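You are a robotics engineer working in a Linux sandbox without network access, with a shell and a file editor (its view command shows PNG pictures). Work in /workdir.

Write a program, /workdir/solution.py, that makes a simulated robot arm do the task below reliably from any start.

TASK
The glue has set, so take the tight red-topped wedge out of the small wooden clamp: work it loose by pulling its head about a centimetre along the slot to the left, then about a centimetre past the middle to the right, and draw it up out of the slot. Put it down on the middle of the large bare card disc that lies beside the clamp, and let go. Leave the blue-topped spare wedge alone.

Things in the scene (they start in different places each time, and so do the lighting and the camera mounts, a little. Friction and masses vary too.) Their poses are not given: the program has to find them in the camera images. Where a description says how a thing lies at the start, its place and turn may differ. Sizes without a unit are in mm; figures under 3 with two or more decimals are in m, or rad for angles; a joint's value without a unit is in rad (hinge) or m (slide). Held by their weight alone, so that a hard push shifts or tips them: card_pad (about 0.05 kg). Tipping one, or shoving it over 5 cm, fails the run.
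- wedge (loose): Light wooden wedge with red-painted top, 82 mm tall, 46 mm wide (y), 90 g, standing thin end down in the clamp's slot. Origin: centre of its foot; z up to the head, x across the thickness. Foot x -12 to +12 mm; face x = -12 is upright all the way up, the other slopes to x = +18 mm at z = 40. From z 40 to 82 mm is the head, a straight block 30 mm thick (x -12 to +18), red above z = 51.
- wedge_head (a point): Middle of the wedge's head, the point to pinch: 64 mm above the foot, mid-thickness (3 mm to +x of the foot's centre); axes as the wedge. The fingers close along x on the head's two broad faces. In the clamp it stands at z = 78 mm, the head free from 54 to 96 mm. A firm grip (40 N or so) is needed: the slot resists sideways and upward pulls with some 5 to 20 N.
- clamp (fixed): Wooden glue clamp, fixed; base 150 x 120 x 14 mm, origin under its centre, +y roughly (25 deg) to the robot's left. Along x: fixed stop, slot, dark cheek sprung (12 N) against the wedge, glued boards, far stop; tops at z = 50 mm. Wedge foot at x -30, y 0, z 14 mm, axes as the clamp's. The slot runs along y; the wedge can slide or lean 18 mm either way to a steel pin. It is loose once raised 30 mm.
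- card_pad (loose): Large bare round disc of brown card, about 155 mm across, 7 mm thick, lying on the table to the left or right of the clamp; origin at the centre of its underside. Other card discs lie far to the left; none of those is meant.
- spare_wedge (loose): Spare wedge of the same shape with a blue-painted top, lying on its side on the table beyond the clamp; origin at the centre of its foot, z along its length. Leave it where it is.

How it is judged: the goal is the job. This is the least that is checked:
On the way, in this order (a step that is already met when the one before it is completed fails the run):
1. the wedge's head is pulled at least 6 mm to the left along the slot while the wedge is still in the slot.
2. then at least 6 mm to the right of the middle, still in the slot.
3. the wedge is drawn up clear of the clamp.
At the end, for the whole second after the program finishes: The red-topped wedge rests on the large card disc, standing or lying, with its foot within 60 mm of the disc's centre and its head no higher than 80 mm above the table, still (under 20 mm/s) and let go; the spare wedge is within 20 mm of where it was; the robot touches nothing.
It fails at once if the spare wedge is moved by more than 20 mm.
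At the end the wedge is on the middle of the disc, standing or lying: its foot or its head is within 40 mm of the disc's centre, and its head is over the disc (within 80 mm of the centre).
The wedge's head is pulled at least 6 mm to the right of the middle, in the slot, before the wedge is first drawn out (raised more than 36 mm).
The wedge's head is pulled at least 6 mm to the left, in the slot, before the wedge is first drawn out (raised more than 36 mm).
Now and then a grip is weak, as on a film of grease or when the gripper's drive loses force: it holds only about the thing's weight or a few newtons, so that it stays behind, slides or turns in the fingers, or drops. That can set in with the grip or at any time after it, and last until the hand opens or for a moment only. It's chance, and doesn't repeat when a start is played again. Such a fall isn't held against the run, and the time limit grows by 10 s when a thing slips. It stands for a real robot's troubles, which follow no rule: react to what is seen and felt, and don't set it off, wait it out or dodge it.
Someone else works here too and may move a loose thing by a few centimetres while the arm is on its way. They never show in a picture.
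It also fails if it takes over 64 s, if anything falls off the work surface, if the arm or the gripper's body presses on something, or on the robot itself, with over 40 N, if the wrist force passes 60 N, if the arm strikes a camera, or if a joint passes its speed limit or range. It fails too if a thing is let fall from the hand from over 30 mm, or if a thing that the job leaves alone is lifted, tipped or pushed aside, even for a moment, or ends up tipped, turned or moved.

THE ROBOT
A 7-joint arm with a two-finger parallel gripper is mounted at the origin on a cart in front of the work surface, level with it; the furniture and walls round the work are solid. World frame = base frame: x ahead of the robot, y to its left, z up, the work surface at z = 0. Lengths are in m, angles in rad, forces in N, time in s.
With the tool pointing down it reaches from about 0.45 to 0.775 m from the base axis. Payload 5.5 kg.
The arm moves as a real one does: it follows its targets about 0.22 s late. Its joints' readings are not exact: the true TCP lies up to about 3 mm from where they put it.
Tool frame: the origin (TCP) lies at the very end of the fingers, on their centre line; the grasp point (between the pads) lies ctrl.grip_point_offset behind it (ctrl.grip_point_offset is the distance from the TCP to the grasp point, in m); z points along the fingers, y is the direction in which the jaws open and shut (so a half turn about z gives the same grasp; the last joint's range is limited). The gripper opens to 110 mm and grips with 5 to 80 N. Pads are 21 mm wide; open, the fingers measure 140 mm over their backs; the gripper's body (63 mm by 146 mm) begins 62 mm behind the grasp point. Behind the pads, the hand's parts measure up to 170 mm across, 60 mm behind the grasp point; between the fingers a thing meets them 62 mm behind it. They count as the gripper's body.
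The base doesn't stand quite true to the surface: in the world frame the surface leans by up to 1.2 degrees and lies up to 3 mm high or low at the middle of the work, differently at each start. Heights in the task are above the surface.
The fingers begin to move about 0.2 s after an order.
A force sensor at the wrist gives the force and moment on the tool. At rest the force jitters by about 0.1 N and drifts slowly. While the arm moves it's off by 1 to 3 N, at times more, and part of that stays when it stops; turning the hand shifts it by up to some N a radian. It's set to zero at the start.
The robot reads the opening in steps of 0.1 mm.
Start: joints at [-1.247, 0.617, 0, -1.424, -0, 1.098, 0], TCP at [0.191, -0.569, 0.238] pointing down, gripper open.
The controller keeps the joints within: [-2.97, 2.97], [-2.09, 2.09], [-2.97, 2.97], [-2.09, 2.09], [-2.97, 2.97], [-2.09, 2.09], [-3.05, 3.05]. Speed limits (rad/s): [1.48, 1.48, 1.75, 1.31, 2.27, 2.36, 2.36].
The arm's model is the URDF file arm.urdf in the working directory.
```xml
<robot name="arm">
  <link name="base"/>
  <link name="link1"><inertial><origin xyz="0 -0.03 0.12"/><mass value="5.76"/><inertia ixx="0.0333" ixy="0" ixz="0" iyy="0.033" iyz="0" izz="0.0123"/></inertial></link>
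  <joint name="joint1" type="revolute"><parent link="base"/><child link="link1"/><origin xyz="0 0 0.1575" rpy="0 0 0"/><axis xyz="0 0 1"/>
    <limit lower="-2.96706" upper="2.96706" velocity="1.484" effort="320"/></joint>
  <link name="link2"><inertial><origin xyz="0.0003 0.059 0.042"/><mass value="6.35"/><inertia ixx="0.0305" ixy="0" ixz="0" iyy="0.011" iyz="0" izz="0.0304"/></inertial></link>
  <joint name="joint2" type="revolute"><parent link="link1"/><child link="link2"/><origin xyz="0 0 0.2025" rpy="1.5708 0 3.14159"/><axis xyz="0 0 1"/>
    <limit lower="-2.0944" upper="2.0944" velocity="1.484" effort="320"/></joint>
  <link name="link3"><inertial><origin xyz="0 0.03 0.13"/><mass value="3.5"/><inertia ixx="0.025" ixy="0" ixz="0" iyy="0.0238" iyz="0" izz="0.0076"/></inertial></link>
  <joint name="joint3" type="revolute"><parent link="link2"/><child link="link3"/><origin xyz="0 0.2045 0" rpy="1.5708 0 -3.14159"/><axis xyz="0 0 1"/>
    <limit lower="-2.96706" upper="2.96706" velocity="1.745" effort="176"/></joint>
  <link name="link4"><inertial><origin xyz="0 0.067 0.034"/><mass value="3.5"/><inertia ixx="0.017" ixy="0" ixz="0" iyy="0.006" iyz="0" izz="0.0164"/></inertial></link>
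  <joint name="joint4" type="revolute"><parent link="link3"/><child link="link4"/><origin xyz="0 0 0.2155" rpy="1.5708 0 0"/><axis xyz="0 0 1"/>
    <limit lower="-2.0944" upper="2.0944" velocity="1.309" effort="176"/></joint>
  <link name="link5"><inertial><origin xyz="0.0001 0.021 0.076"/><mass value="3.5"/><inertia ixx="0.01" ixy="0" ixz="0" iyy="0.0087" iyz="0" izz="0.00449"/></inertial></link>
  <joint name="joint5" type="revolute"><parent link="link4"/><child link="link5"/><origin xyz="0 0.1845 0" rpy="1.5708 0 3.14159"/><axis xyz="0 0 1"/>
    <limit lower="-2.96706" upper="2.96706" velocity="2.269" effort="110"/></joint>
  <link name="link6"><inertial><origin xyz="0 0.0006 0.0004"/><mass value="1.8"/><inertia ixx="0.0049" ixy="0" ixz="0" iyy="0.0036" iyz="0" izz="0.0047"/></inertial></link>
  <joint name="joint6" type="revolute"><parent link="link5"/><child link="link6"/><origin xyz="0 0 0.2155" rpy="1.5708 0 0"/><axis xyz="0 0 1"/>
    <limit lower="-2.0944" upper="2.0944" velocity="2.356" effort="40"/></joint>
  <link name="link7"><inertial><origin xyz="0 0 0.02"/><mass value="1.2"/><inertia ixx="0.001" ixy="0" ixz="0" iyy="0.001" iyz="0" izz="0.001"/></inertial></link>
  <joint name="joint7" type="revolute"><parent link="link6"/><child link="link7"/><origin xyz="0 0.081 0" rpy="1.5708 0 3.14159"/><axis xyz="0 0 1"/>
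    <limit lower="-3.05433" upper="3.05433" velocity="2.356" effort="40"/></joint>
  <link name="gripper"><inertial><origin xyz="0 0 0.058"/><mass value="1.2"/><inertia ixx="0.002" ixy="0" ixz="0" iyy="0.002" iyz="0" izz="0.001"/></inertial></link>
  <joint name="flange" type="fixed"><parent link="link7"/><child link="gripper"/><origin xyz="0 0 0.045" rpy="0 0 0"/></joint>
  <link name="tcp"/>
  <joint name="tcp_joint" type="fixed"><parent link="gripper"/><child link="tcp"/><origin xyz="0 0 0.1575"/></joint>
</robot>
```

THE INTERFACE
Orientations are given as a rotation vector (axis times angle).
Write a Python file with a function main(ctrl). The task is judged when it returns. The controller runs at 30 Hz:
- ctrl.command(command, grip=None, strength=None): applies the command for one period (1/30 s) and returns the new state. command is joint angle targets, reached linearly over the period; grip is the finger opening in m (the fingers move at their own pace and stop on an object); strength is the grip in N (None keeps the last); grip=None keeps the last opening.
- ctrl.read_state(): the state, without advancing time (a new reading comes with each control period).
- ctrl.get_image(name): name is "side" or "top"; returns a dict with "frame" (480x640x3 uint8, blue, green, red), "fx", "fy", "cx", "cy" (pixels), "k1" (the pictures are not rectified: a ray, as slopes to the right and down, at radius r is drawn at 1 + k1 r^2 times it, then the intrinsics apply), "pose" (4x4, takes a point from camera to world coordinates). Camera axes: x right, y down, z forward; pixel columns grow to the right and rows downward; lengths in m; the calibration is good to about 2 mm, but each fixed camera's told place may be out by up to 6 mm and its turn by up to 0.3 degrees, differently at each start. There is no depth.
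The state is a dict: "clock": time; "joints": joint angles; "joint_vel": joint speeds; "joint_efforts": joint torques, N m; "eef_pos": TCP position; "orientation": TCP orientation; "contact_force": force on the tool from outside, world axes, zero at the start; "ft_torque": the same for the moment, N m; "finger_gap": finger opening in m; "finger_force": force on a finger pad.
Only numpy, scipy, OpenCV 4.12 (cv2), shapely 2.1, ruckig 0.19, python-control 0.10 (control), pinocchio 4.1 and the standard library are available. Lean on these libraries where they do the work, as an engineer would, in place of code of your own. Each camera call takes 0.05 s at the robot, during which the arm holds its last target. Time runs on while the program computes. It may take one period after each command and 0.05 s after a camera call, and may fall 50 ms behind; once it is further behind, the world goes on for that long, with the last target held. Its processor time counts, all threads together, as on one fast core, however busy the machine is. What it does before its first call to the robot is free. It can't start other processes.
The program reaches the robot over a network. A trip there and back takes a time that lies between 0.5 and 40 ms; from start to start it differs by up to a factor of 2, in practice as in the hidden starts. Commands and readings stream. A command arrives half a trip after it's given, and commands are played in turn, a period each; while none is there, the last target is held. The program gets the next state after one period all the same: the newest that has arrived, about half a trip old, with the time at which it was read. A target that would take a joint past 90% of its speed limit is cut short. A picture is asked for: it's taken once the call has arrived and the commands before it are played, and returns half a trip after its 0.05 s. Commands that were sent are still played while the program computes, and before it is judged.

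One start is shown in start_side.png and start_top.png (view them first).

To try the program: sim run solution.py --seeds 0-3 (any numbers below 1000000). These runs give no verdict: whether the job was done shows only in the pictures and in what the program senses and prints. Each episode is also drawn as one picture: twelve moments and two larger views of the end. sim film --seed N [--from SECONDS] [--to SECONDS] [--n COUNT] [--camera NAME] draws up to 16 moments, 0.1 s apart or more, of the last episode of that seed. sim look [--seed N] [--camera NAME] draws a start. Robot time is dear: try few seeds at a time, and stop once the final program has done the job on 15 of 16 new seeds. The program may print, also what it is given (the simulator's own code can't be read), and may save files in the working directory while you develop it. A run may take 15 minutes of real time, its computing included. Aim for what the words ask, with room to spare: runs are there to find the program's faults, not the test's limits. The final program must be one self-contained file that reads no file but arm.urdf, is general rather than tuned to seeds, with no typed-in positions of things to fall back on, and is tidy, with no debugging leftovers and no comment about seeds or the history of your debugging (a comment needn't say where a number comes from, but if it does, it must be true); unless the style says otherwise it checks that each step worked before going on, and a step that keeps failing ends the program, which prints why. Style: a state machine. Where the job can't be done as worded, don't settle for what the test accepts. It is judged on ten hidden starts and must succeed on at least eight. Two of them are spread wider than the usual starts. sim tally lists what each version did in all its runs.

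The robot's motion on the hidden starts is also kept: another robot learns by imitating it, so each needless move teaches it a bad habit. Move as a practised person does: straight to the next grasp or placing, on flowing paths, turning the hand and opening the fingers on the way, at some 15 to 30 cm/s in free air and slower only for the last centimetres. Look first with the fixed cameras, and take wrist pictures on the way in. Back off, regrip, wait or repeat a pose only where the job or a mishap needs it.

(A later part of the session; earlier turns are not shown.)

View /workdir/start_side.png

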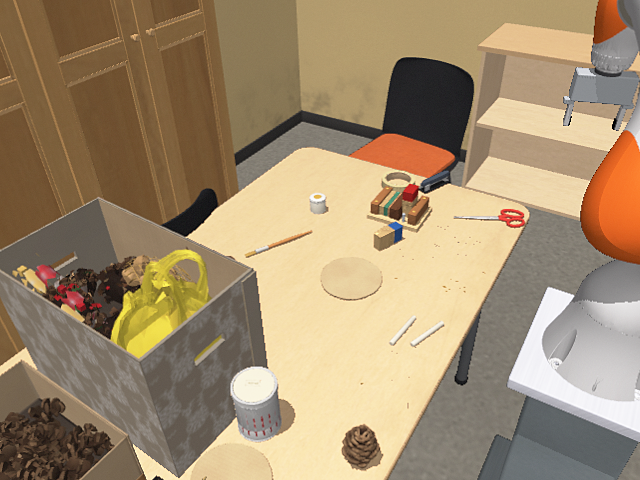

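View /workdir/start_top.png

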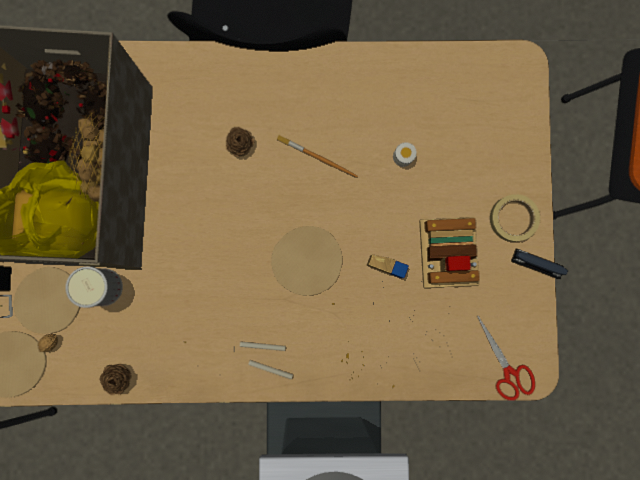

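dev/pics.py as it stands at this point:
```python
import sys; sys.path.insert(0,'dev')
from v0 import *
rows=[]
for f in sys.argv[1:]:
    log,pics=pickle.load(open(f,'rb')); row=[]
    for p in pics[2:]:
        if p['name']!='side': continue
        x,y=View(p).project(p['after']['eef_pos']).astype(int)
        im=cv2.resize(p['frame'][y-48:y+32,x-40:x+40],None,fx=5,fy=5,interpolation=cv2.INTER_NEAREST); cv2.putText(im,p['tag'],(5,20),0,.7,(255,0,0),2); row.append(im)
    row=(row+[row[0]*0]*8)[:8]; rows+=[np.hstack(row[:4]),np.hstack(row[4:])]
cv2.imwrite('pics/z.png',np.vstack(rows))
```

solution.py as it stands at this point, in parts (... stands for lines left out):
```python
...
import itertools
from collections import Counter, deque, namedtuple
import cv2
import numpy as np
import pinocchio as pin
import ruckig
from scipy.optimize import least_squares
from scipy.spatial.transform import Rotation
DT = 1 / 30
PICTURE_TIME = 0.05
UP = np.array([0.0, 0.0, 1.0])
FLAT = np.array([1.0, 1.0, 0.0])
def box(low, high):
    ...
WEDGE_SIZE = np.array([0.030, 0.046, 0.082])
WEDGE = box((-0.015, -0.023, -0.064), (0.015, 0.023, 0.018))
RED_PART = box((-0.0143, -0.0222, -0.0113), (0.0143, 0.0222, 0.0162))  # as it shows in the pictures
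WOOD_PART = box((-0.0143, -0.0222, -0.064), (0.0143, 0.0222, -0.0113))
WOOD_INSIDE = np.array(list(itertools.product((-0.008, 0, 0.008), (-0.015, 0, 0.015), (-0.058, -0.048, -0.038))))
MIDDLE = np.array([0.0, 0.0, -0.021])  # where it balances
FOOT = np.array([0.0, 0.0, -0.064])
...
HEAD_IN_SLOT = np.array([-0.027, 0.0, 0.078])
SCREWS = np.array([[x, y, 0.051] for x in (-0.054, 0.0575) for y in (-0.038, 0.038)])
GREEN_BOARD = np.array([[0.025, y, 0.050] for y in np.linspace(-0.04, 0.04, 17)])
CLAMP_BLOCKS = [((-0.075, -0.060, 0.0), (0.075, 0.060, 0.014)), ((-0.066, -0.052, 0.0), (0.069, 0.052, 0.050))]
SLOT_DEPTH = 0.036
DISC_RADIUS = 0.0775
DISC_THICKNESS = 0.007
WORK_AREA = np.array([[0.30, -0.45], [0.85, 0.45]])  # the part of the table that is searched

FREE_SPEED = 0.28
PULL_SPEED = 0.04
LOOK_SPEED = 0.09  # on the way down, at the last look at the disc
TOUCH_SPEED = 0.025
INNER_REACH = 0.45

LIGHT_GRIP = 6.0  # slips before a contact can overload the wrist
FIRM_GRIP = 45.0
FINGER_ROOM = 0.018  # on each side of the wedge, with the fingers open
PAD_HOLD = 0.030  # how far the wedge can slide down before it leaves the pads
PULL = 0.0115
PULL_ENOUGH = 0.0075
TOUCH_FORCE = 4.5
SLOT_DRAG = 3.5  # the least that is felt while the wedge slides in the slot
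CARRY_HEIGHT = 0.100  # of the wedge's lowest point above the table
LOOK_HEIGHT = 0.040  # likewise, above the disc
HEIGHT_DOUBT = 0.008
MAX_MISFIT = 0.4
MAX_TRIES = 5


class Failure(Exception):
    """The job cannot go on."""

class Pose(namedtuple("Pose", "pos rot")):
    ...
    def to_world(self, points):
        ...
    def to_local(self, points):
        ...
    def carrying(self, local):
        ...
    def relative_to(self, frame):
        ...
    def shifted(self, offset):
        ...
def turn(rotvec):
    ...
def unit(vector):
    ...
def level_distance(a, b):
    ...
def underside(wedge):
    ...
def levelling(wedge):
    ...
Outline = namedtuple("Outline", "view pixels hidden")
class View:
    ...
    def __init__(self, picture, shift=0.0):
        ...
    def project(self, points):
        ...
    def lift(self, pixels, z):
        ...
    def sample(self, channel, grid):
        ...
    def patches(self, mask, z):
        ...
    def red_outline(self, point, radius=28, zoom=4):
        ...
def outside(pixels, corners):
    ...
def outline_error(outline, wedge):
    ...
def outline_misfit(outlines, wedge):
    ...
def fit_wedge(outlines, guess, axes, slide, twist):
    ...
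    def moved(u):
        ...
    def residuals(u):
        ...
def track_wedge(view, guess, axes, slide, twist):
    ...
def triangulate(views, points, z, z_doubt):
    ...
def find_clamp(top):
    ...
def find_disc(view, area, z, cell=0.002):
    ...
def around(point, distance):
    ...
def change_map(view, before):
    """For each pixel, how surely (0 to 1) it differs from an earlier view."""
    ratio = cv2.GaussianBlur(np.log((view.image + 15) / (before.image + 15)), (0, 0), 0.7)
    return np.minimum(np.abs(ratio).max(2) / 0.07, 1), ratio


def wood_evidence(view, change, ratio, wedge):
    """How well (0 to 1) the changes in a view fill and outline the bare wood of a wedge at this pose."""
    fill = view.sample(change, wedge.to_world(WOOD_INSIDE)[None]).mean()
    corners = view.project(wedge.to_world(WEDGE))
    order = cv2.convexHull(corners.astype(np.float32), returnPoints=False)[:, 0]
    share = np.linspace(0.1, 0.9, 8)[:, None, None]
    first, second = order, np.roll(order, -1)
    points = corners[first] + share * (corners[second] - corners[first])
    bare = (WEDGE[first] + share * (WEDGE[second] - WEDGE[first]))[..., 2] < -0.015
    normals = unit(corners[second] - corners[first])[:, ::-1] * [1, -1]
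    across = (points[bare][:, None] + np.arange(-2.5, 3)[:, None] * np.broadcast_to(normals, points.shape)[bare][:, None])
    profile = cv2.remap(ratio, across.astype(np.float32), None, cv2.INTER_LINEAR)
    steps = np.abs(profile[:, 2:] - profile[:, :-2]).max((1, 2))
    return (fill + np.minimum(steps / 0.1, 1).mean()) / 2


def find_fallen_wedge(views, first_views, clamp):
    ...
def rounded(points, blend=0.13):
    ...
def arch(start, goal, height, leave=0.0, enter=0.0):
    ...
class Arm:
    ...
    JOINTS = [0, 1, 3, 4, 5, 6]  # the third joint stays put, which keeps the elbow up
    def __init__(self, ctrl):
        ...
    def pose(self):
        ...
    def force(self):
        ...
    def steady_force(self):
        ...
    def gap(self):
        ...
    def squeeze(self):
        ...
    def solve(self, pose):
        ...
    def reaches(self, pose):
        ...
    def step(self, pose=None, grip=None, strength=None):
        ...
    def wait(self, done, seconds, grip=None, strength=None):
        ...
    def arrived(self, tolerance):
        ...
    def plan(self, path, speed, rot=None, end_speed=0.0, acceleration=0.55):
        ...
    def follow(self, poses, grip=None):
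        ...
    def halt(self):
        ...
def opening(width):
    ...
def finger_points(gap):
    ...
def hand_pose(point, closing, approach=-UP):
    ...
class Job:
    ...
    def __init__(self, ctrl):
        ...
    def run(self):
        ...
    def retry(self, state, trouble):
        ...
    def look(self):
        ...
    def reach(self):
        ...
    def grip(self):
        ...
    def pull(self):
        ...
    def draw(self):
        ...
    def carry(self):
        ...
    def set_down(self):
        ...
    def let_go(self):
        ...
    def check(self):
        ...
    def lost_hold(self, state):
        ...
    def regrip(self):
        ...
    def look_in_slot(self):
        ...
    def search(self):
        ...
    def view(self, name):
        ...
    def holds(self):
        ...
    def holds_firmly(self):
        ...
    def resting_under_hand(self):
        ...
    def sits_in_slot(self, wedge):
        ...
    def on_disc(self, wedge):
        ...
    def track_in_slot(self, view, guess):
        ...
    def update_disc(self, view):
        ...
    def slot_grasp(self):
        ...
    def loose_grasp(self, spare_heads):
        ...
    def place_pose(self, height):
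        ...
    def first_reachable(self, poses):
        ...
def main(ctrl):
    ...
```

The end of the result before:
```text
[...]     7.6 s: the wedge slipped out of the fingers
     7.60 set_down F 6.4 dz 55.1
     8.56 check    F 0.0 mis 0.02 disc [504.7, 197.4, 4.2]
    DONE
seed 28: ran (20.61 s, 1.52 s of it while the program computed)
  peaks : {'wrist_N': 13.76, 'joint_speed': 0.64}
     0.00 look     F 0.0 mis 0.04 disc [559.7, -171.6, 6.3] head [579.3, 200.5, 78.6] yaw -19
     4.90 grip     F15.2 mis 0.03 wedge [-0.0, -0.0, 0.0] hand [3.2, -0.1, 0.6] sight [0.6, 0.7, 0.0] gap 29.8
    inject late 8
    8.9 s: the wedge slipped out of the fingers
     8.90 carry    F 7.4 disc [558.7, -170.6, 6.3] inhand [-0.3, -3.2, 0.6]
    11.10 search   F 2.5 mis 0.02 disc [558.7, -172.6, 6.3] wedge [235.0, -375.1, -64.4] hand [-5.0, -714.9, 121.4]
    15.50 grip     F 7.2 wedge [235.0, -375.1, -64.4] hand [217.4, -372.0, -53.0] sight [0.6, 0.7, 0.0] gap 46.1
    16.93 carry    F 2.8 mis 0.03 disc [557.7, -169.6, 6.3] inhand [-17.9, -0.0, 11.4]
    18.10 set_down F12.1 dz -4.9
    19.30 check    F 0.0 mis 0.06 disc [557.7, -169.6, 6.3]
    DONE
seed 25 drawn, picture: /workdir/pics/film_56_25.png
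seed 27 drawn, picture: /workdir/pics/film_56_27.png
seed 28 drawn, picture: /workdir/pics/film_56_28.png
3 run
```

```bash
cd /workdir; python3 - <<'E'
import pickle,numpy as np,cv2
im=np.full((900,1400,3),255,np.uint8)
for k,s in enumerate((100,73,94)):
    log,_=pickle.load(open(f'data/run_{s}.pkl','rb')); t=np.array([l['clock'] for l in log]); P=np.array([l['eef_pos'] for l in log]); v=np.linalg.norm(np.diff(P,axis=0),axis=1)/np.maximum(np.diff(t),1e-3)
    y0=290+300*k
    for g in(0,.1,.2,.3): cv2.line(im,(0,int(y0-g*850)),(720,int(y0-g*850)),(220,)*3)
    cv2.polylines(im,[np.c_[t[1:]*60,y0-v*850].astype(np.int32)],False,(200,0,0),2)
    cv2.polylines(im,[np.c_[980-P[:,1]*700,y0-P[:,2]*700].astype(np.int32)],False,(0,0,200),2)
    cv2.polylines(im,[np.c_[980-P[:,1]*700,y0+130-P[:,0]*700].astype(np.int32)],False,(0,150,0),1)
cv2.imwrite('pics/z.png',im)
E
sed -n '/^# --* moving/,$p' solution.py; awk 'length>120' solution.py
```

View /workdir/pics/z.png

```text
# ------------------------------------------------------------------------------------- moving

def rounded(points, blend=0.13):
    """A path along a polyline with its corners rounded."""
    t = np.linspace(0, 1, 25)[:, None]
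    path = [points[0]]
    for i in range(1, len(points) - 1):
        ends = []
        for j in (i - 1, i + 1):
            leg = points[j] - points[i]
            share = 1.0 if j in (0, len(points) - 1) else 0.5
            ends.append(points[i] + leg * min(share, blend / (np.linalg.norm(leg) + 1e-9)))
        path += [path[-1] + t * (ends[0] - path[-1]), (1 - t) ** 2 * ends[0] + 2 * t * (1 - t) * points[i] + t ** 2 * ends[1]]
        path.append(ends[1])
    return np.vstack(path + [points[-1]])


def arch(start, goal, height, leave=0.0, enter=0.0):
    """A path over `height` that leaves and arrives upright, bowed out if it would pass too near the base."""
    first, last = start + leave * UP, goal + enter * UP
    corners = [point * FLAT + max(height, point[2]) * UP for point in (first, last)]
    path = np.vstack([start, rounded([first, *corners, last]), goal])
    radius = np.hypot(path[:, 0], path[:, 1])
    along = np.linalg.norm((path - start) * FLAT, axis=1) / (level_distance(start, goal) + 1e-9)
    bow = along * (1 - along)
    lack = min(INNER_REACH, radius[0], radius[-1]) - radius
    path[:, :2] *= (1 + bow * max(0, (lack / (bow + 1e-3)).max()) / radius)[:, None]
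    return path


class Arm:
    """The arm and gripper. Poses are those of the grasp point, in the tool's axes."""

    JOINTS = [0, 1, 3, 4, 5, 6]  # the third joint stays put, which keeps the elbow up

    def __init__(self, ctrl):
        self.model = pin.buildModelFromUrdf("arm.urdf")
        self.data = self.model.createData()
        self.tcp = self.model.getFrameId("tcp")
        self.limits = self.model.upperPositionLimit - 0.015
        self.ctrl = ctrl
        self.state = ctrl.read_state()
        self.joints = np.array(self.state["joints"])
        self.target = self.pose
        self.velocity = np.zeros(3)
        self.forces = deque([self.force], maxlen=6)

    @property
    def pose(self):
        rot = turn(self.state["orientation"])
        return Pose(self.state["eef_pos"] - self.ctrl.grip_point_offset * rot[:, 2], rot)

    @property
    def force(self):
        return np.array(self.state["contact_force"])

    @property
    def steady_force(self):
        return np.median(self.forces, axis=0)

    @property
    def gap(self):
        return self.state["finger_gap"]

    @property
    def squeeze(self):
        return self.state["finger_force"]

    def solve(self, pose):
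        """Joint angles for a pose, continuing from the present ones; None if there are none."""
        tip = pose.to_world(self.ctrl.grip_point_offset * UP)
        joints = self.joints.copy()
        for _ in range(40):
            jacobian = pin.computeFrameJacobian(self.model, self.data, joints, self.tcp, pin.LOCAL_WORLD_ALIGNED)
            now = pin.updateFramePlacement(self.model, self.data, self.tcp)
            error = np.r_[tip - now.translation, pin.log3(pose.rot @ now.rotation.T)]
            if np.linalg.norm(error) < 1e-6:
                return joints
            change = np.linalg.lstsq(jacobian[:, self.JOINTS], error, rcond=1e-4)[0]
            joints[self.JOINTS] += change / max(1, np.abs(change).max() / 0.3)
        return None

    def reaches(self, pose):
        """Whether the hand can come down to this pose within the joints' ranges."""
        solutions = (self.solve(pose.shifted(height * UP)) for height in (0.0, 0.03, 0.06))
        return all(joints is not None and (np.abs(joints) < self.limits).all() for joints in solutions)

    def step(self, pose=None, grip=None, strength=None):
        """Command a pose (or keep the last) for one period."""
        pose = pose or self.target
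        joints = self.solve(pose)
        if joints is None:
            raise Failure(f"the point {pose.pos.round(3)} is out of reach")
        self.velocity = (pose.pos - self.target.pos) / DT
        self.joints, self.target = joints, pose
        self.state = self.ctrl.command(np.clip(joints, -self.limits, self.limits), grip, strength)
        self.forces.append(self.force)

    def wait(self, done, seconds, grip=None, strength=None):
        """Hold the pose until done() or for at most this long; returns done()."""
        for _ in range(round(seconds / DT)):
            self.step(None, grip, strength)
            if done():
                return True
        return False

    def arrived(self, tolerance):
        return np.linalg.norm(self.pose.pos - self.target.pos) < tolerance

    def plan(self, path, speed, rot=None, end_speed=0.0, acceleration=0.55):
        """Poses, one a period, along a path from the present target; the hand turns to `rot` on the way."""
        distance = np.r_[0, np.cumsum(np.linalg.norm(np.diff(path, axis=0), axis=1) + 1e-9)]
        length, first = distance[-1], self.target.rot
        spin = np.zeros(3) if rot is None else pin.log3(rot @ first.T)
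        request, timing = ruckig.InputParameter(1), ruckig.Trajectory(1)
        speed = min(speed, 0.7 * length / (np.linalg.norm(spin) + 1e-9))
        stoppable = min(speed, np.sqrt(0.6 * acceleration * length))
        request.current_velocity = [min(np.linalg.norm(self.velocity), stoppable)]
        request.target_position, request.target_velocity = [length], [min(end_speed, stoppable)]
        request.max_velocity, request.max_acceleration, request.max_jerk = [speed], [acceleration], [5.0]
        ruckig.Ruckig(1).calculate(request, timing)
        times = np.linspace(0, timing.duration, max(1, round(timing.duration / DT)) + 1)[1:]
        poses = []
        for travelled in (timing.at_time(t)[0][0] for t in times):
            share = min(1.0, travelled / length / 0.9)
            poses.append(Pose(np.array([np.interp(travelled, distance, axis) for axis in path.T]),
                              pin.exp3(spin * share ** 2 * (3 - 2 * share)) @ first))
        return deque(poses)

    def follow(self, poses, grip=None):
        for pose in poses:
            self.step(pose, grip)

    def halt(self):
        """Stop quickly: ease off sideways, and take back what is still to come of a descent."""
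        if self.velocity[2] < -0.01:
            self.target = self.target.shifted((self.pose.pos[2] - self.target.pos[2] + 0.01) * UP)
            self.velocity[2] = 0
        for velocity in np.linspace(self.velocity, 0, 7)[1:]:
            self.step(self.target.shifted(velocity * DT))


def opening(width):
    return min(0.11, width + 2 * FINGER_ROOM)


def finger_points(gap):
    """Points on the two fingers, in the tool's axes about the grasp point."""
    sideways = [sign * (gap / 2 + depth) for sign in (1, -1) for depth in (0, 0.015)]
    return np.array(list(itertools.product((-0.011, 0, 0.011), sideways, (0.0125, -0.01, -0.035))))


def hand_pose(point, closing, approach=-UP):
    """The pose that pinches `point` along `closing`, the fingers pointing as near `approach` as they can."""
    across = unit(np.cross(closing, approach))
    return Pose(point, np.column_stack([across, closing, np.cross(across, closing)]))


# ------------------------------------------------------------------------------------ the job

class Job:
    """The state machine. Each state is a method that returns the next state, or None at the end."""

    def __init__(self, ctrl):
        self.ctrl = ctrl
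        self.arm = Arm(ctrl)
        self.shifts = {"top": 0.0, "side": 0.0}  # corrections that make the two cameras agree
        self.first_views = None
        self.clamp = None
        self.disc = None  # middle of its upper face
        self.wedge = None  # pose at which it was last known
        self.in_slot = True
        self.pulls = deque([+1, -1])  # still to do: to the left, then to the right
        self.grasp = None  # hand pose at which to take the wedge
        self.width = WEDGE_SIZE[0]  # of the wedge, between the fingers
        self.in_hand = None  # the wedge's pose in the hand
        self.free_force = np.zeros(3)  # the wrist's reading with nothing touched
        self.sight_error = np.zeros(3)  # of the side view, with the fingers hiding part of the head
        self.pictured_hand = None
        self.motion = deque()
        self.setbacks = Counter()

    def run(self):
        state = self.look
        while state:
            state = state()

    def retry(self, state, trouble):
        """Go to `state` to mend a trouble, unless that trouble keeps coming back."""
        self.setbacks[trouble] += 1
        if self.setbacks[trouble] >= MAX_TRIES:
            raise Failure(f"{trouble} ({MAX_TRIES} times)")
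        print(f"{self.arm.state['clock']:.1f} s: {trouble}")
        return state

    # States of the plain run, in order.

    def look(self):
        """Find the clamp, the wedge and the disc, and bring the two cameras to agree on the wedge."""
        pictures = {name: self.ctrl.get_image(name) for name in self.shifts}
        top, side = (View(picture) for picture in pictures.values())
        clamp = find_clamp(top)
        if clamp is None:
            return self.retry(self.look, "the clamp with the red wedge is not seen")
        wedge = Pose(clamp.to_world(HEAD_IN_SLOT), clamp.rot)
        from_side = track_wedge(side, wedge, clamp.rot, (0.02, 0.02, 0), 0)
        head = wedge.pos
        if from_side:
            head, misses = triangulate((top, side), (head, from_side.pos), HEAD_IN_SLOT[2], 0.004)
            self.shifts = dict(zip(pictures, misses))
        self.clamp, self.wedge = clamp.shifted(head - wedge.pos), Pose(head, clamp.rot)
        self.first_views = [View(picture, self.shifts[name]) for name, picture in pictures.items()]

        z = self.clamp.pos[2] + DISC_THICKNESS
        area, sightings = WORK_AREA, []
        for view in self.first_views:
            centre = find_disc(view, area, z)
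            if centre is not None:
                sightings.append((view, centre))
                area = around(centre, 0.02)
        if not sightings:
            return self.retry(self.look, "the card disc is not seen")
        self.disc, _ = triangulate(*zip(*sightings), z, 0.005)
        self.grasp = self.slot_grasp()
        return self.reach

    def reach(self):
        """Bring the open fingers down round the wedge."""
        arm = self.arm
        start, goal = arm.target.pos, self.grasp.pos
        height = max(goal[2], self.clamp.pos[2] + 0.05) + min(0.085, 0.035 + level_distance(start, goal))
        path = arch(start, goal, height, enter=0.035)
        for pose in arm.plan(path, FREE_SPEED, self.grasp.rot):
            arm.step(pose, opening(self.width))
            if np.linalg.norm(arm.force - arm.steady_force) > 12:
                arm.halt()
                return self.retry(self.search, "the hand met something on its way to the wedge")
        return self.grip

    def grip(self):
        """Close lightly, let the first finger to touch centre the hand, then squeeze."""
        arm = self.arm
        closing = arm.target.rot[:, 1]
        self.free_force = arm.steady_force
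        for _ in range(round(1.5 / DT)):
            push = (arm.force - self.free_force) @ closing
            step = 0.0
            if abs(push) > 4 and arm.squeeze > 1:
                centre = arm.pose.pos + np.sign(push) * (arm.gap - self.width) / 2 * closing
                step = np.clip((centre - arm.target.pos) @ closing * np.sign(push), 0, PULL_SPEED * DT) * np.sign(push)
            arm.step(arm.target.shifted(step * closing), 0.0, LIGHT_GRIP)
            if arm.gap < self.width + 0.002:
                break
        else:
            return self.retry(self.regrip, "the fingers do not close on the wedge")
        arm.step(arm.target.shifted((arm.pose.pos[2] - arm.target.pos[2] + 0.0003) * UP))  # no pressing down
        if self.pulls:
            seen = self.track_in_slot(self.view("side"), self.wedge)
            self.sight_error = seen.pos - self.wedge.pos if seen else None
        arm.step(strength=FIRM_GRIP / 2)
        arm.wait(self.holds_firmly, 0.25, strength=FIRM_GRIP)
        if not self.holds():
            return self.retry(self.search, "the fingers closed on nothing")
        if not self.holds_firmly():
            return self.retry(self.regrip, "the grip is not firm")
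        self.in_hand = self.wedge.relative_to(arm.pose)
        return self.pull if self.pulls else self.draw

    def pull(self):
        """Pull the head along the slot to one side of the middle, and see that it came along."""
        arm = self.arm
        side, slot = self.pulls[0], self.clamp.rot[:, 1]
        stroke = (side * PULL - self.clamp.to_local(arm.target.to_world(self.in_hand.pos))[1]) * slot
        poses = arm.plan(arm.target.pos + np.outer([0, 1], stroke), PULL_SPEED)
        end = poses[-1]
        compliance = self.clamp.rot @ np.diag([1.5e-4, 0, 4e-5]) @ self.clamp.rot.T  # m/s per N; none along the slot
        give, drag = np.zeros(3), 0.0
        for _ in range(len(poses) + round(0.4 / DT)):
            force = arm.force - self.free_force
            drag = -side * (arm.steady_force - self.free_force) @ slot
            if abs(force @ slot) > 30:
                arm.step(arm.pose)
                break
            give += compliance @ force * DT
            arm.step((poses.popleft() if poses else end).shifted(give))
            if not poses and abs((arm.pose.pos - end.pos) @ slot) < 0.002:
                break

        view = self.view("side")
        expected = self.pictured_hand.carrying(self.in_hand)
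        seen = None if self.sight_error is None else self.track_in_slot(view, expected.shifted(self.sight_error))
        if not self.holds() or (seen is None and drag < SLOT_DRAG):
            return self.retry(self.search, "the wedge is neither seen nor felt to follow a pull")
        self.wedge = seen.shifted(-self.sight_error) if seen else expected
        self.in_hand = self.wedge.relative_to(self.pictured_hand)
        if side * self.clamp.to_local(self.wedge.pos)[1] < PULL_ENOUGH:
            return self.retry(self.regrip, "the wedge stayed behind in a pull")
        self.pulls.popleft()
        if np.linalg.norm(self.wedge.pos - expected.pos) > 0.005 or not self.holds_firmly():
            return self.retry(self.regrip, "the grip gave way")
        if self.pulls:
            return self.pull
        self.update_disc(view)
        return self.draw

    def draw(self):
        """Start for the disc by drawing the wedge straight up."""
        arm = self.arm
        start, goal = arm.target.pos, self.place_pose(LOOK_HEIGHT)
        rise = max(0.0, self.clamp.pos[2] + CARRY_HEIGHT - underside(self.wedge))
        if not self.in_slot:
            rise = min(rise, 0.03 + 0.5 * level_distance(start, goal.pos))
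        path = arch(start, goal.pos, start[2] + rise, leave=0.55 * rise)
        self.motion = arm.plan(path, FREE_SPEED, goal.rot, LOOK_SPEED, acceleration=0.4)

        # Fingers that still hold the wedge at this height have it clear, even if it slid.
        clear = min(self.clamp.pos[2] + HEAD_IN_SLOT[2] + SLOT_DEPTH + PAD_HOLD, start[2] + rise - 0.005)
        while self.motion and arm.pose.pos[2] < clear:
            arm.step(self.motion.popleft(), strength=FIRM_GRIP)
            if not self.holds():
                return self.lost_hold(self.look_in_slot if self.in_slot else self.search)
        self.in_slot = False
        return self.carry

    def carry(self):
        """Go on to just above the disc, and look again at the disc and at how the wedge hangs."""
        arm = self.arm
        while self.motion:
            arm.step(self.motion.popleft())
            if not self.holds():
                return self.lost_hold(self.search)
        view = self.view("side")
        hand = self.pictured_hand
        self.update_disc(view)
        expected = hand.carrying(self.in_hand)
        seen = track_wedge(view, expected, hand.rot, (0.002, 0.002, 0.015), (0, 0.15, 0))
        if seen and underside(seen) < underside(expected) - HEIGHT_DOUBT / 2:
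            self.in_hand = seen.relative_to(hand)
        return self.set_down

    def set_down(self):
        """Lower the wedge on to the middle of the disc until the wrist feels it stand."""
        arm = self.arm
        start, goal = arm.target.pos, self.place_pose(HEIGHT_DOUBT)
        drop = max(0.0, start[2] - goal.pos[2]) * UP
        poses = arm.plan(rounded([start, start - 0.2 * drop, goal.pos + 0.5 * drop, goal.pos]),
                         0.12, goal.rot, TOUCH_SPEED)
        poses += [goal.shifted(-depth * UP) for depth in np.arange(0, 3 * HEIGHT_DOUBT, TOUCH_SPEED * DT)[1:]]
        hanging = arm.steady_force[2]
        for pose in poses:
            if not self.holds():
                self.wedge = self.resting_under_hand()
                return self.lost_hold(self.let_go)
            above, push = arm.pose.pos[2] - goal.pos[2], arm.force[2] - hanging
            if above < 0.01 and push > TOUCH_FORCE:
                break
            if push > 20:
                return self.lost_hold(self.search)
            arm.step(pose, strength=LIGHT_GRIP if above < 0.02 else None)
        arm.step(arm.target.shifted((arm.pose.pos[2] - arm.target.pos[2]) * UP))
        self.wedge = self.resting_under_hand()
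        self.update_disc(self.view("side"))
        if level_distance(self.wedge.to_world(MIDDLE), self.disc) > 0.02:
            return self.retry(self.grip, "the disc was moved at the last moment")
        return self.let_go

    def let_go(self):
        """Open the fingers and lift them off."""
        arm = self.arm
        if not arm.wait(lambda: arm.gap > self.width + 0.004, 1.0, opening(self.width), LIGHT_GRIP):
            return self.retry(self.let_go, "the fingers do not open")
        arm.follow(arm.plan(arm.target.pos + np.outer([0, 0.07], UP), FREE_SPEED))
        arm.wait(lambda: arm.arrived(0.01), 0.5)
        return self.check

    def check(self):
        """See that the wedge rests where it was put, on the middle of the disc."""
        view = self.view("side")
        self.update_disc(view)
        seen = track_wedge(view, self.wedge, np.eye(3), (0.01, 0.01, 0), (0, 0, 0.1))
        if seen is None or level_distance(seen.pos, self.wedge.pos) > 0.02 or not self.on_disc(seen):
            return self.retry(self.search, "the wedge is not where it should be")
        return None

    # States that mend a mishap.

    def lost_hold(self, state):
        """Stop. Go on to `state` if the wedge is gone from the fingers, else set out with it afresh."""
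        self.arm.halt()
        if not self.holds():
            return self.retry(state, "the wedge slipped out of the fingers")
        self.wedge = self.arm.target.carrying(self.in_hand)
        return self.retry(self.draw, "the wedge was jolted in the fingers")

    def regrip(self):
        """Open the fingers and centre them on the resting wedge again."""
        arm = self.arm
        arm.wait(lambda: arm.gap > self.width + 0.008, 1.0, opening(self.width), LIGHT_GRIP)
        if self.in_slot:
            slot = self.clamp.rot[:, 1]
            offset = (self.wedge.pos - arm.target.pos) @ slot
            if abs(offset) > 0.003:
                arm.follow(arm.plan(arm.target.pos + np.outer([0, offset], slot), 0.1))
        return self.grip

    def look_in_slot(self):
        """The fingers slid off while drawing: see how high the wedge was left in the slot."""
        arm = self.arm
        arm.wait(lambda: arm.gap > self.width + FINGER_ROOM, 1.0, opening(self.width))
        seen = track_wedge(self.view("side"), self.wedge.shifted(0.01 * UP), self.clamp.rot,
                           (0.003, 0.002, 0.02), (0.15, 0, 0))
        if seen is None or not self.sits_in_slot(seen):
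            return self.search
        self.wedge = seen
        self.grasp = self.slot_grasp()
        return self.reach

    def search(self):
        """Swing the arm out of the top camera's way, find the wedge and choose how to take it."""
        arm = self.arm
        start = arm.target.pos
        azimuth = np.arctan2(start[1], start[0])
        swing = turn((max(azimuth - 0.65, -1.25) - azimuth) * UP)
        point = swing @ unit(start * FLAT) * max(np.hypot(*start[:2]), 0.5) + 0.2 * UP
        closing = unit(arm.target.rot[:, 1] * FLAT)
        aside = self.first_reachable([hand_pose(point, closing), hand_pose(point, swing @ closing)])
        if arm.squeeze > 0.5 and arm.gap > 0.01:
            arm.wait(lambda: arm.squeeze < 0.5, 1.0, opening(arm.gap), LIGHT_GRIP)
        arm.follow(arm.plan(arch(start, point, point[2], leave=max(0.0, 0.13 - start[2])), FREE_SPEED, aside.rot))
        arm.wait(lambda: arm.arrived(0.01), 0.5)
        views = [self.view(name) for name in self.shifts]
        for view in reversed(views):
            self.update_disc(view)
        wedge = find_fallen_wedge(views, self.first_views, self.clamp)
        if wedge is None:
            return self.retry(self.search, "the wedge is not found")
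        self.wedge = wedge
        self.in_slot = self.sits_in_slot(wedge)
        if self.in_slot:
            self.width, self.grasp = WEDGE_SIZE[0], self.slot_grasp()
            return self.reach
        if self.pulls:
            raise Failure("the wedge left the slot before it was worked loose")
        if self.on_disc(wedge) and underside(wedge) < self.disc[2] + 0.015:
            return None
        b, g, r = cv2.split(views[0].image)
        self.width, self.grasp = self.loose_grasp(views[0].patches(b > 1.3 * r + 15, self.clamp.pos[2] + 0.04))
        return self.reach

    # What the states share.

    def view(self, name):
        """Take a picture, and note where the hand was at that moment."""
        arm = self.arm
        before, asked = arm.pose, arm.state["clock"]
        picture = self.ctrl.get_image(name)
        arm.state = self.ctrl.read_state()
        share = 1 - PICTURE_TIME / max(arm.state["clock"] - asked, PICTURE_TIME)
        self.pictured_hand = before.shifted(share * (arm.pose.pos - before.pos))
        return View(picture, self.shifts[name])

    def holds(self):
        return self.arm.gap > self.width - 0.008 and self.arm.squeeze > 0.05

    def holds_firmly(self):
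        return self.holds() and self.arm.squeeze > 0.7 * FIRM_GRIP

    def resting_under_hand(self):
        wedge = self.arm.pose.carrying(self.in_hand)
        return wedge.shifted((self.disc[2] - underside(wedge)) * UP)

    def sits_in_slot(self, wedge):
        foot = self.clamp.to_local(wedge.to_world(FOOT)) - HEAD_IN_SLOT - FOOT
        return (np.abs(foot) < (0.012, 0.03, SLOT_DEPTH - 0.003)).all() and wedge.rot[2, 2] > 0.85

    def on_disc(self, wedge):
        foot, head = (level_distance(point, self.disc) for point in (wedge.to_world(FOOT), wedge.pos))
        return min(foot, head) < 0.033 and foot < 0.055 and head < 0.07

    def track_in_slot(self, view, guess):
        return track_wedge(view, guess, self.clamp.rot, (0.004, 0.015, 0), (0.06, 0, 0))

    def update_disc(self, view):
        """Follow the disc if it has been moved; while it is hidden its last place stands."""
        centre = find_disc(view, around(self.disc, 0.065), self.disc[2])
        if centre is not None:
            self.disc = centre

    def slot_grasp(self):
        """The pinch on the head's broad faces, with the half turn that suits the last joint."""
        poses = [hand_pose(self.wedge.pos, sign * self.clamp.rot[:, 0]) for sign in (1, -1)]
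        return self.first_reachable(sorted(poses, key=lambda pose: -pose.rot[:, 1] @ self.arm.target.rot[:, 1]))

    def loose_grasp(self, spare_heads):
        """The width and hand pose of the best pinch on a fallen wedge that keeps clear of its neighbours."""
        wedge = self.wedge
        lowest = max(underside(wedge), self.clamp.pos[2]) + self.ctrl.grip_point_offset + 0.012
        rise = wedge.rot[2, 2]
        best_place = -0.018 if abs(rise) < 0.7 else (0.0 if rise > 0 else -0.046)
        options = []
        for axis, place, tilt, sign in itertools.product(
                range(3), (-0.018, -0.005, 0.0, -0.032, -0.046), (0, 0.35, -0.35), (1, -1)):
            closing, width = sign * wedge.rot[:, axis], WEDGE_SIZE[axis]
            if abs(closing[2]) > 0.72 or (abs(rise) >= 0.7 and abs(place - best_place) > 0.015):
                continue
            point = wedge.to_world(MIDDLE if axis == 2 else place * UP)
            point[2] = max(point[2], lowest + abs(closing[2]) * (width / 2 + FINGER_ROOM))
            hand = hand_pose(point, closing, turn(tilt * closing) @ -UP)
            fingers = hand.to_world(finger_points(opening(width)))
            gaps = [np.linalg.norm(np.clip(local, *block) - local, axis=1).min()
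                    for local in [self.clamp.to_local(fingers)] for block in CLAMP_BLOCKS]
            if min(gaps) < 0.003:
                continue
            spare = min((level_distance(finger, head) for head in spare_heads for finger in fingers), default=1.0)
            cost = (200 * max(0, 0.008 - min(gaps)) + 60 * max(0, 0.075 - spare) + 25 * abs(place - best_place)
                    + 2 * abs(tilt) + 3 * abs(closing[2]) + (0, 0.3, 2.0)[axis]
                    + 0.2 * np.linalg.norm(pin.log3(hand.rot @ self.arm.target.rot.T)))
            options.append((cost, width, hand))
        for _, width, hand in sorted(options, key=lambda option: option[0]):
            if self.arm.reaches(hand):
                return width, hand
        raise Failure("the wedge lies where the fingers cannot get at it")

    def place_pose(self, height):
        """The hand pose that holds the wedge level, this high over the middle of the disc."""
        rot = self.arm.target.rot
        tilt = levelling(Pose(np.zeros(3), rot).carrying(self.in_hand))
        if np.linalg.norm(tilt) > 0.12:
            rot = turn(tilt) @ rot

        # The hand keeps its narrow sides to the things that stand left and right.
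        heading = np.arctan(rot[1, 1] / rot[0, 1])
        poses = []
        for wanted in (np.clip(heading, -0.45, 0.45), 0.0, -heading):
            hand = Pose(np.zeros(3), turn((wanted - heading) * UP) @ rot)
            wedge = hand.carrying(self.in_hand)
            poses.append(hand.shifted(self.disc - wedge.to_world(MIDDLE) * FLAT + (height - underside(wedge)) * UP))
        return self.first_reachable(poses)

    def first_reachable(self, poses):
        for pose in poses:
            if self.arm.reaches(pose):
                return pose
        raise Failure("the arm cannot reach the wedge or the disc")


def main(ctrl):
    try:
        Job(ctrl).run()
    except Failure as failure:
        print(f"Gave up: {failure}.")
    else:
        print("The wedge is on the disc.")
    across = (points[bare][:, None] + np.arange(-2.5, 3)[:, None] * np.broadcast_to(normals, points.shape)[bare][:, None])
        path += [path[-1] + t * (ends[0] - path[-1]), (1 - t) ** 2 * ends[0] + 2 * t * (1 - t) * points[i] + t ** 2 * ends[1]]
```

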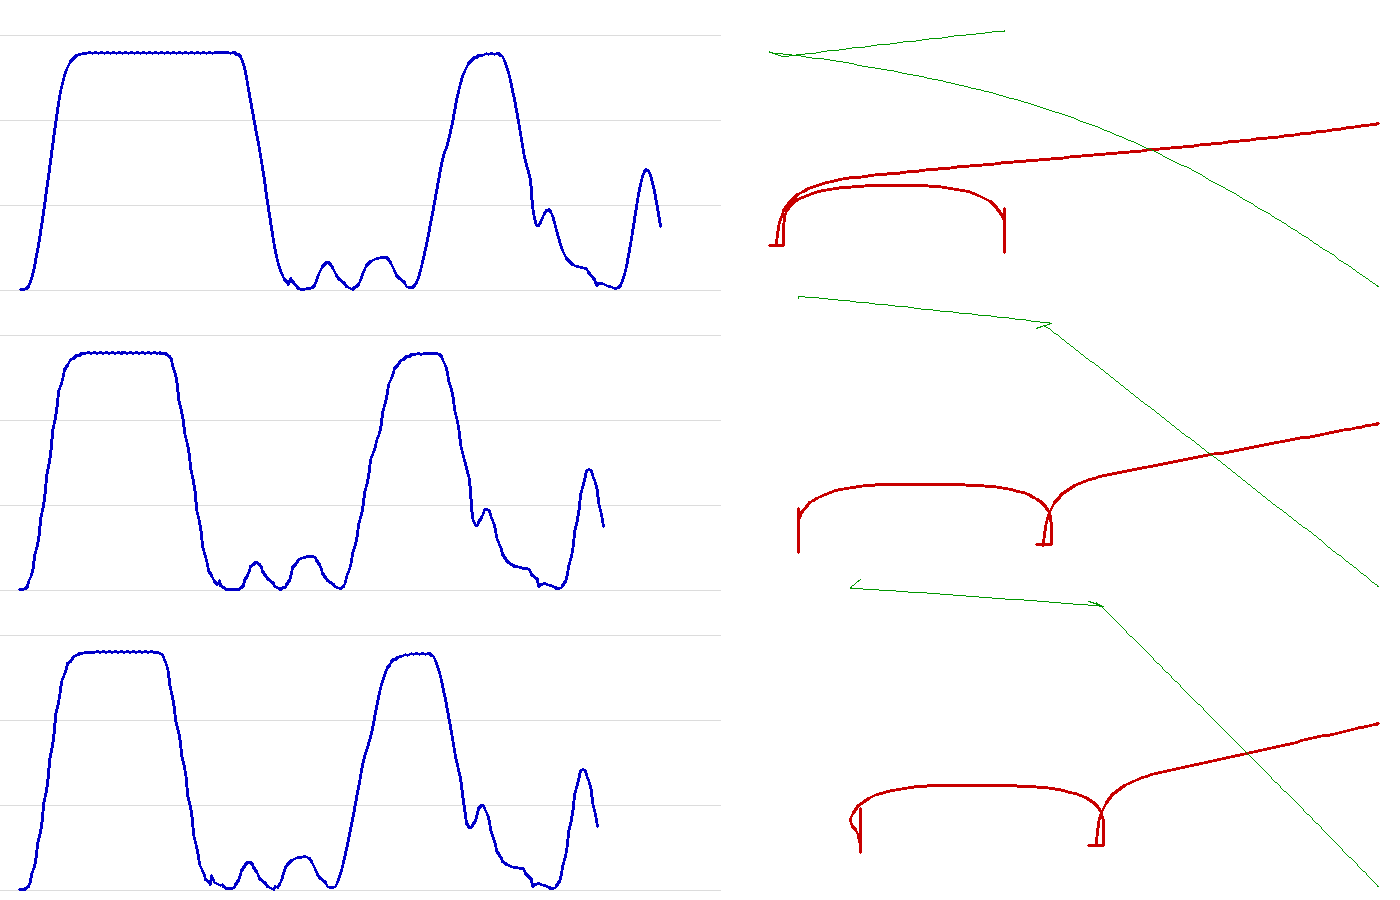

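```bash
cd /workdir; python3 - <<'E'
s=open('solution.py').read()
def rep(a,b):
    global s
    assert s.count(a)==1,a
    s=s.replace(a,b)
def between(a,b,new):
    global s
    i=s.index(a); j=s.index(b,i); s=s[:i]+new+s[j:]
between("    path = [points[0]]","def arch",'''    path = points[0][None]
    for i in range(1, len(points) - 1):
        corner, ends = points[i], []
        for j in (i - 1, i + 1):
            leg = points[j] - corner
            share = 1.0 if j in (0, len(points) - 1) else 0.5
            ends.append(corner + leg * min(share, blend / (np.linalg.norm(leg) + 1e-9)))
        straight = path[-1] + t * (ends[0] - path[-1])
        bend = (1 - t) ** 2 * ends[0] + 2 * t * (1 - t) * corner + t ** 2 * ends[1]
        path = np.vstack([path, straight, bend])
    return np.vstack([path, points[-1]])


''')
between("    normals = unit(corners[second]","    profile =",'''    normals = np.broadcast_to(unit(corners[second] - corners[first])[:, ::-1] * [1, -1], points.shape)
    across = points[bare][:, None] + np.arange(-2.5, 3)[:, None] * normals[bare][:, None]
''')
rep("""    def follow(self, poses, grip=None):
        for pose in poses:
            self.step(pose, grip)""","""    def follow(self, poses):
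        for pose in poses:
            self.step(pose)""")
between("            step = 0.0\n","            if arm.gap < self.width + 0.002",'''            away, step = np.sign(push) * closing, 0.0
            if abs(push) > 4 and arm.squeeze > 1:
                off_centre = (arm.gap - self.width) / 2 - (arm.target.pos - arm.pose.pos) @ away
                step = np.clip(off_centre, 0, PULL_SPEED * DT)
            arm.step(arm.target.shifted(step * away), 0.0, LIGHT_GRIP)
''')
between('''        view = self.view("side")
        hand = self.pictured_hand''',"        return self.set_down",'''        view = self.view("side")
        self.update_disc(view)
        expected, seen = self.pictured_hand.carrying(self.in_hand), self.track_in_hand(view)
        if seen and underside(seen) < underside(expected) - HEIGHT_DOUBT / 2:
            self.in_hand = seen.relative_to(self.pictured_hand)
''')
rep("        hanging = arm.steady_force[2]\n","        hanging, felt = arm.steady_force[2], False\n")
rep("""            if above < 0.01 and push > TOUCH_FORCE:
""","""            felt = above < 0.01 and push > TOUCH_FORCE
            if felt:
""")
rep('''        self.wedge = self.resting_under_hand()
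        self.update_disc(self.view("side"))
''','''
        # A weak grip lets the wedge land unfelt; then the camera has to show that it is down.
        view = self.view("side")
        self.update_disc(view)
        seen = None if felt else self.track_in_hand(view)
        if seen and underside(seen) > self.disc[2] + 1.5 * HEIGHT_DOUBT:
            self.in_hand = seen.relative_to(self.pictured_hand)
            return self.retry(self.set_down, "the wedge is not down yet")
        self.wedge = self.resting_under_hand()
''')
rep('''    def update_disc''','''    def track_in_hand(self, view):
        hand = self.pictured_hand
        return track_wedge(view, hand.carrying(self.in_hand), hand.rot, (0.002, 0.002, 0.015), (0, 0.15, 0))

    def update_disc''')
between("            gaps = [np.linalg.norm(np.clip","            spare = min(",'''            local = self.clamp.to_local(fingers)
            room = min(np.linalg.norm(np.clip(local, *block) - local, axis=1).min() for block in CLAMP_BLOCKS)
            if room < 0.003:
                continue
''')
rep("0.008 - min(gaps)","0.008 - room")
rep('''        rise = wedge.rot[2, 2]
        best_place = -0.018 if abs(rise) < 0.7 else (0.0 if rise > 0 else -0.046)
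''','''
        # Along its length, a lying wedge is best taken near its middle, a standing one at its upper end.
        standing = abs(wedge.rot[2, 2]) > 0.7
        best_place = -0.018 if not standing else 0.0 if wedge.rot[2, 2] > 0 else -0.046
''')
rep("(abs(rise) >= 0.7 and","(standing and")
rep('''        b, g, r = cv2.split(views[0].image)
        self.width, self.grasp = self.loose_grasp(views[0].patches(b > 1.3 * r + 15, self.clamp.pos[2] + 0.04))
''','''        top = views[0]
        blue = top.image[..., 0] > 1.3 * top.image[..., 2] + 15
        self.width, self.grasp = self.loose_grasp(top.patches(blue, self.clamp.pos[2] + 0.04))
''')
rep("        for view in reversed(views):\n","        for view in reversed(views):  # the top view, the more exact, comes last\n")
rep('''    """For each pixel, how surely (0 to 1) it differs from an earlier view."""''','''    """For each pixel, how surely (0 to 1) it differs from an earlier view, and its log ratio to that."""''')
rep("PULL = 0.0115\nPULL_ENOUGH = 0.0075\n","PULL = 0.0115  # of the head, to each side of the middle\nPULL_ENOUGH = 0.0075  # the least that has to be seen\n")
rep("HEIGHT_DOUBT = 0.008\n","HEIGHT_DOUBT = 0.008  # of the disc, as the table leans\n")
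rep("INNER_REACH = 0.45\n","INNER_REACH = 0.45  # paths stay this far from the base axis\n")
open('solution.py','w').write(s)
E
awk 'length>120' solution.py; python3 -m pyflakes solution.py 2>/dev/null; python3 dev/t6.py data/edge_19.pkl data/late_28.pkl; sim run solution.py --seeds 5001-5008 | sed 's/(forces smoothed.*limit)//'
```

```text
data/edge_19.pkl 0 [680. -40.  17.] under 2 up [1. 0. 0.] t 0.62
data/late_28.pkl 0 [ 681. -230.   14.] under -1 up [ 1. -0.  0.] t 1.21
seed 5001: ran (11.79 s, 0.1 s of it while the program computed)
  peaks : {'wrist_N': 11.6, 'joint_speed': 0.42}
  printed:
    The wedge is on the disc.
seed 5002: ran (12.66 s, 0.12 s of it while the program computed)
  peaks : {'wrist_N': 17.01, 'joint_speed': 0.41}; upsets: ['card_pad was moved 31 mm at 2.5 s']
  printed:
    The wedge is on the disc.
seed 5003: ran (11.57 s, 0.11 s of it while the program computed)
  peaks : {'wrist_N': 17.46, 'joint_speed': 0.41}; upsets: ['card_pad was moved 25 mm at 2.1 s']
  printed:
    The wedge is on the disc.
seed 5004: ran (11.37 s, 0.1 s of it while the program computed)
  peaks : {'wrist_N': 9.82, 'joint_speed': 0.38}
  printed:
    The wedge is on the disc.
seed 5005: ran (11.37 s, 0.07 s of it while the program computed)
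  peaks : {'wrist_N': 17.25, 'joint_speed': 0.35}
  printed:
    The wedge is on the disc.
seed 5006: ran (11.82 s, 0.08 s of it while the program computed)
  peaks : {'wrist_N': 12.69, 'joint_speed': 0.41}
  printed:
    The wedge is on the disc.
seed 5007: ran (13.01 s, 0.08 s of it while the program computed)
  peaks : {'wrist_N': 16.73, 'joint_speed': 0.37}
  printed:
    4.3 s: the wedge stayed behind in a pull
    The wedge is on the disc.
seed 5008: ran (11.47 s, 0.1 s of it while the program computed)
  peaks : {'wrist_N': 17.26, 'joint_speed': 0.41}
  printed:
    The wedge is on the disc.
seed 5001 drawn, picture: /workdir/pics/film_64_5001.png
seed 5002 drawn, picture: /workdir/pics/film_64_5002.png
seed 5003 drawn, picture: /workdir/pics/film_64_5003.png
seed 5004 drawn, picture: /workdir/pics/film_64_5004.png
seed 5005 drawn, picture: /workdir/pics/film_64_5005.png
seed 5006 drawn, picture: /workdir/pics/film_64_5006.png
seed 5007 drawn, picture: /workdir/pics/film_64_5007.png
seed 5008 drawn, picture: /workdir/pics/film_64_5008.png
8 run
```

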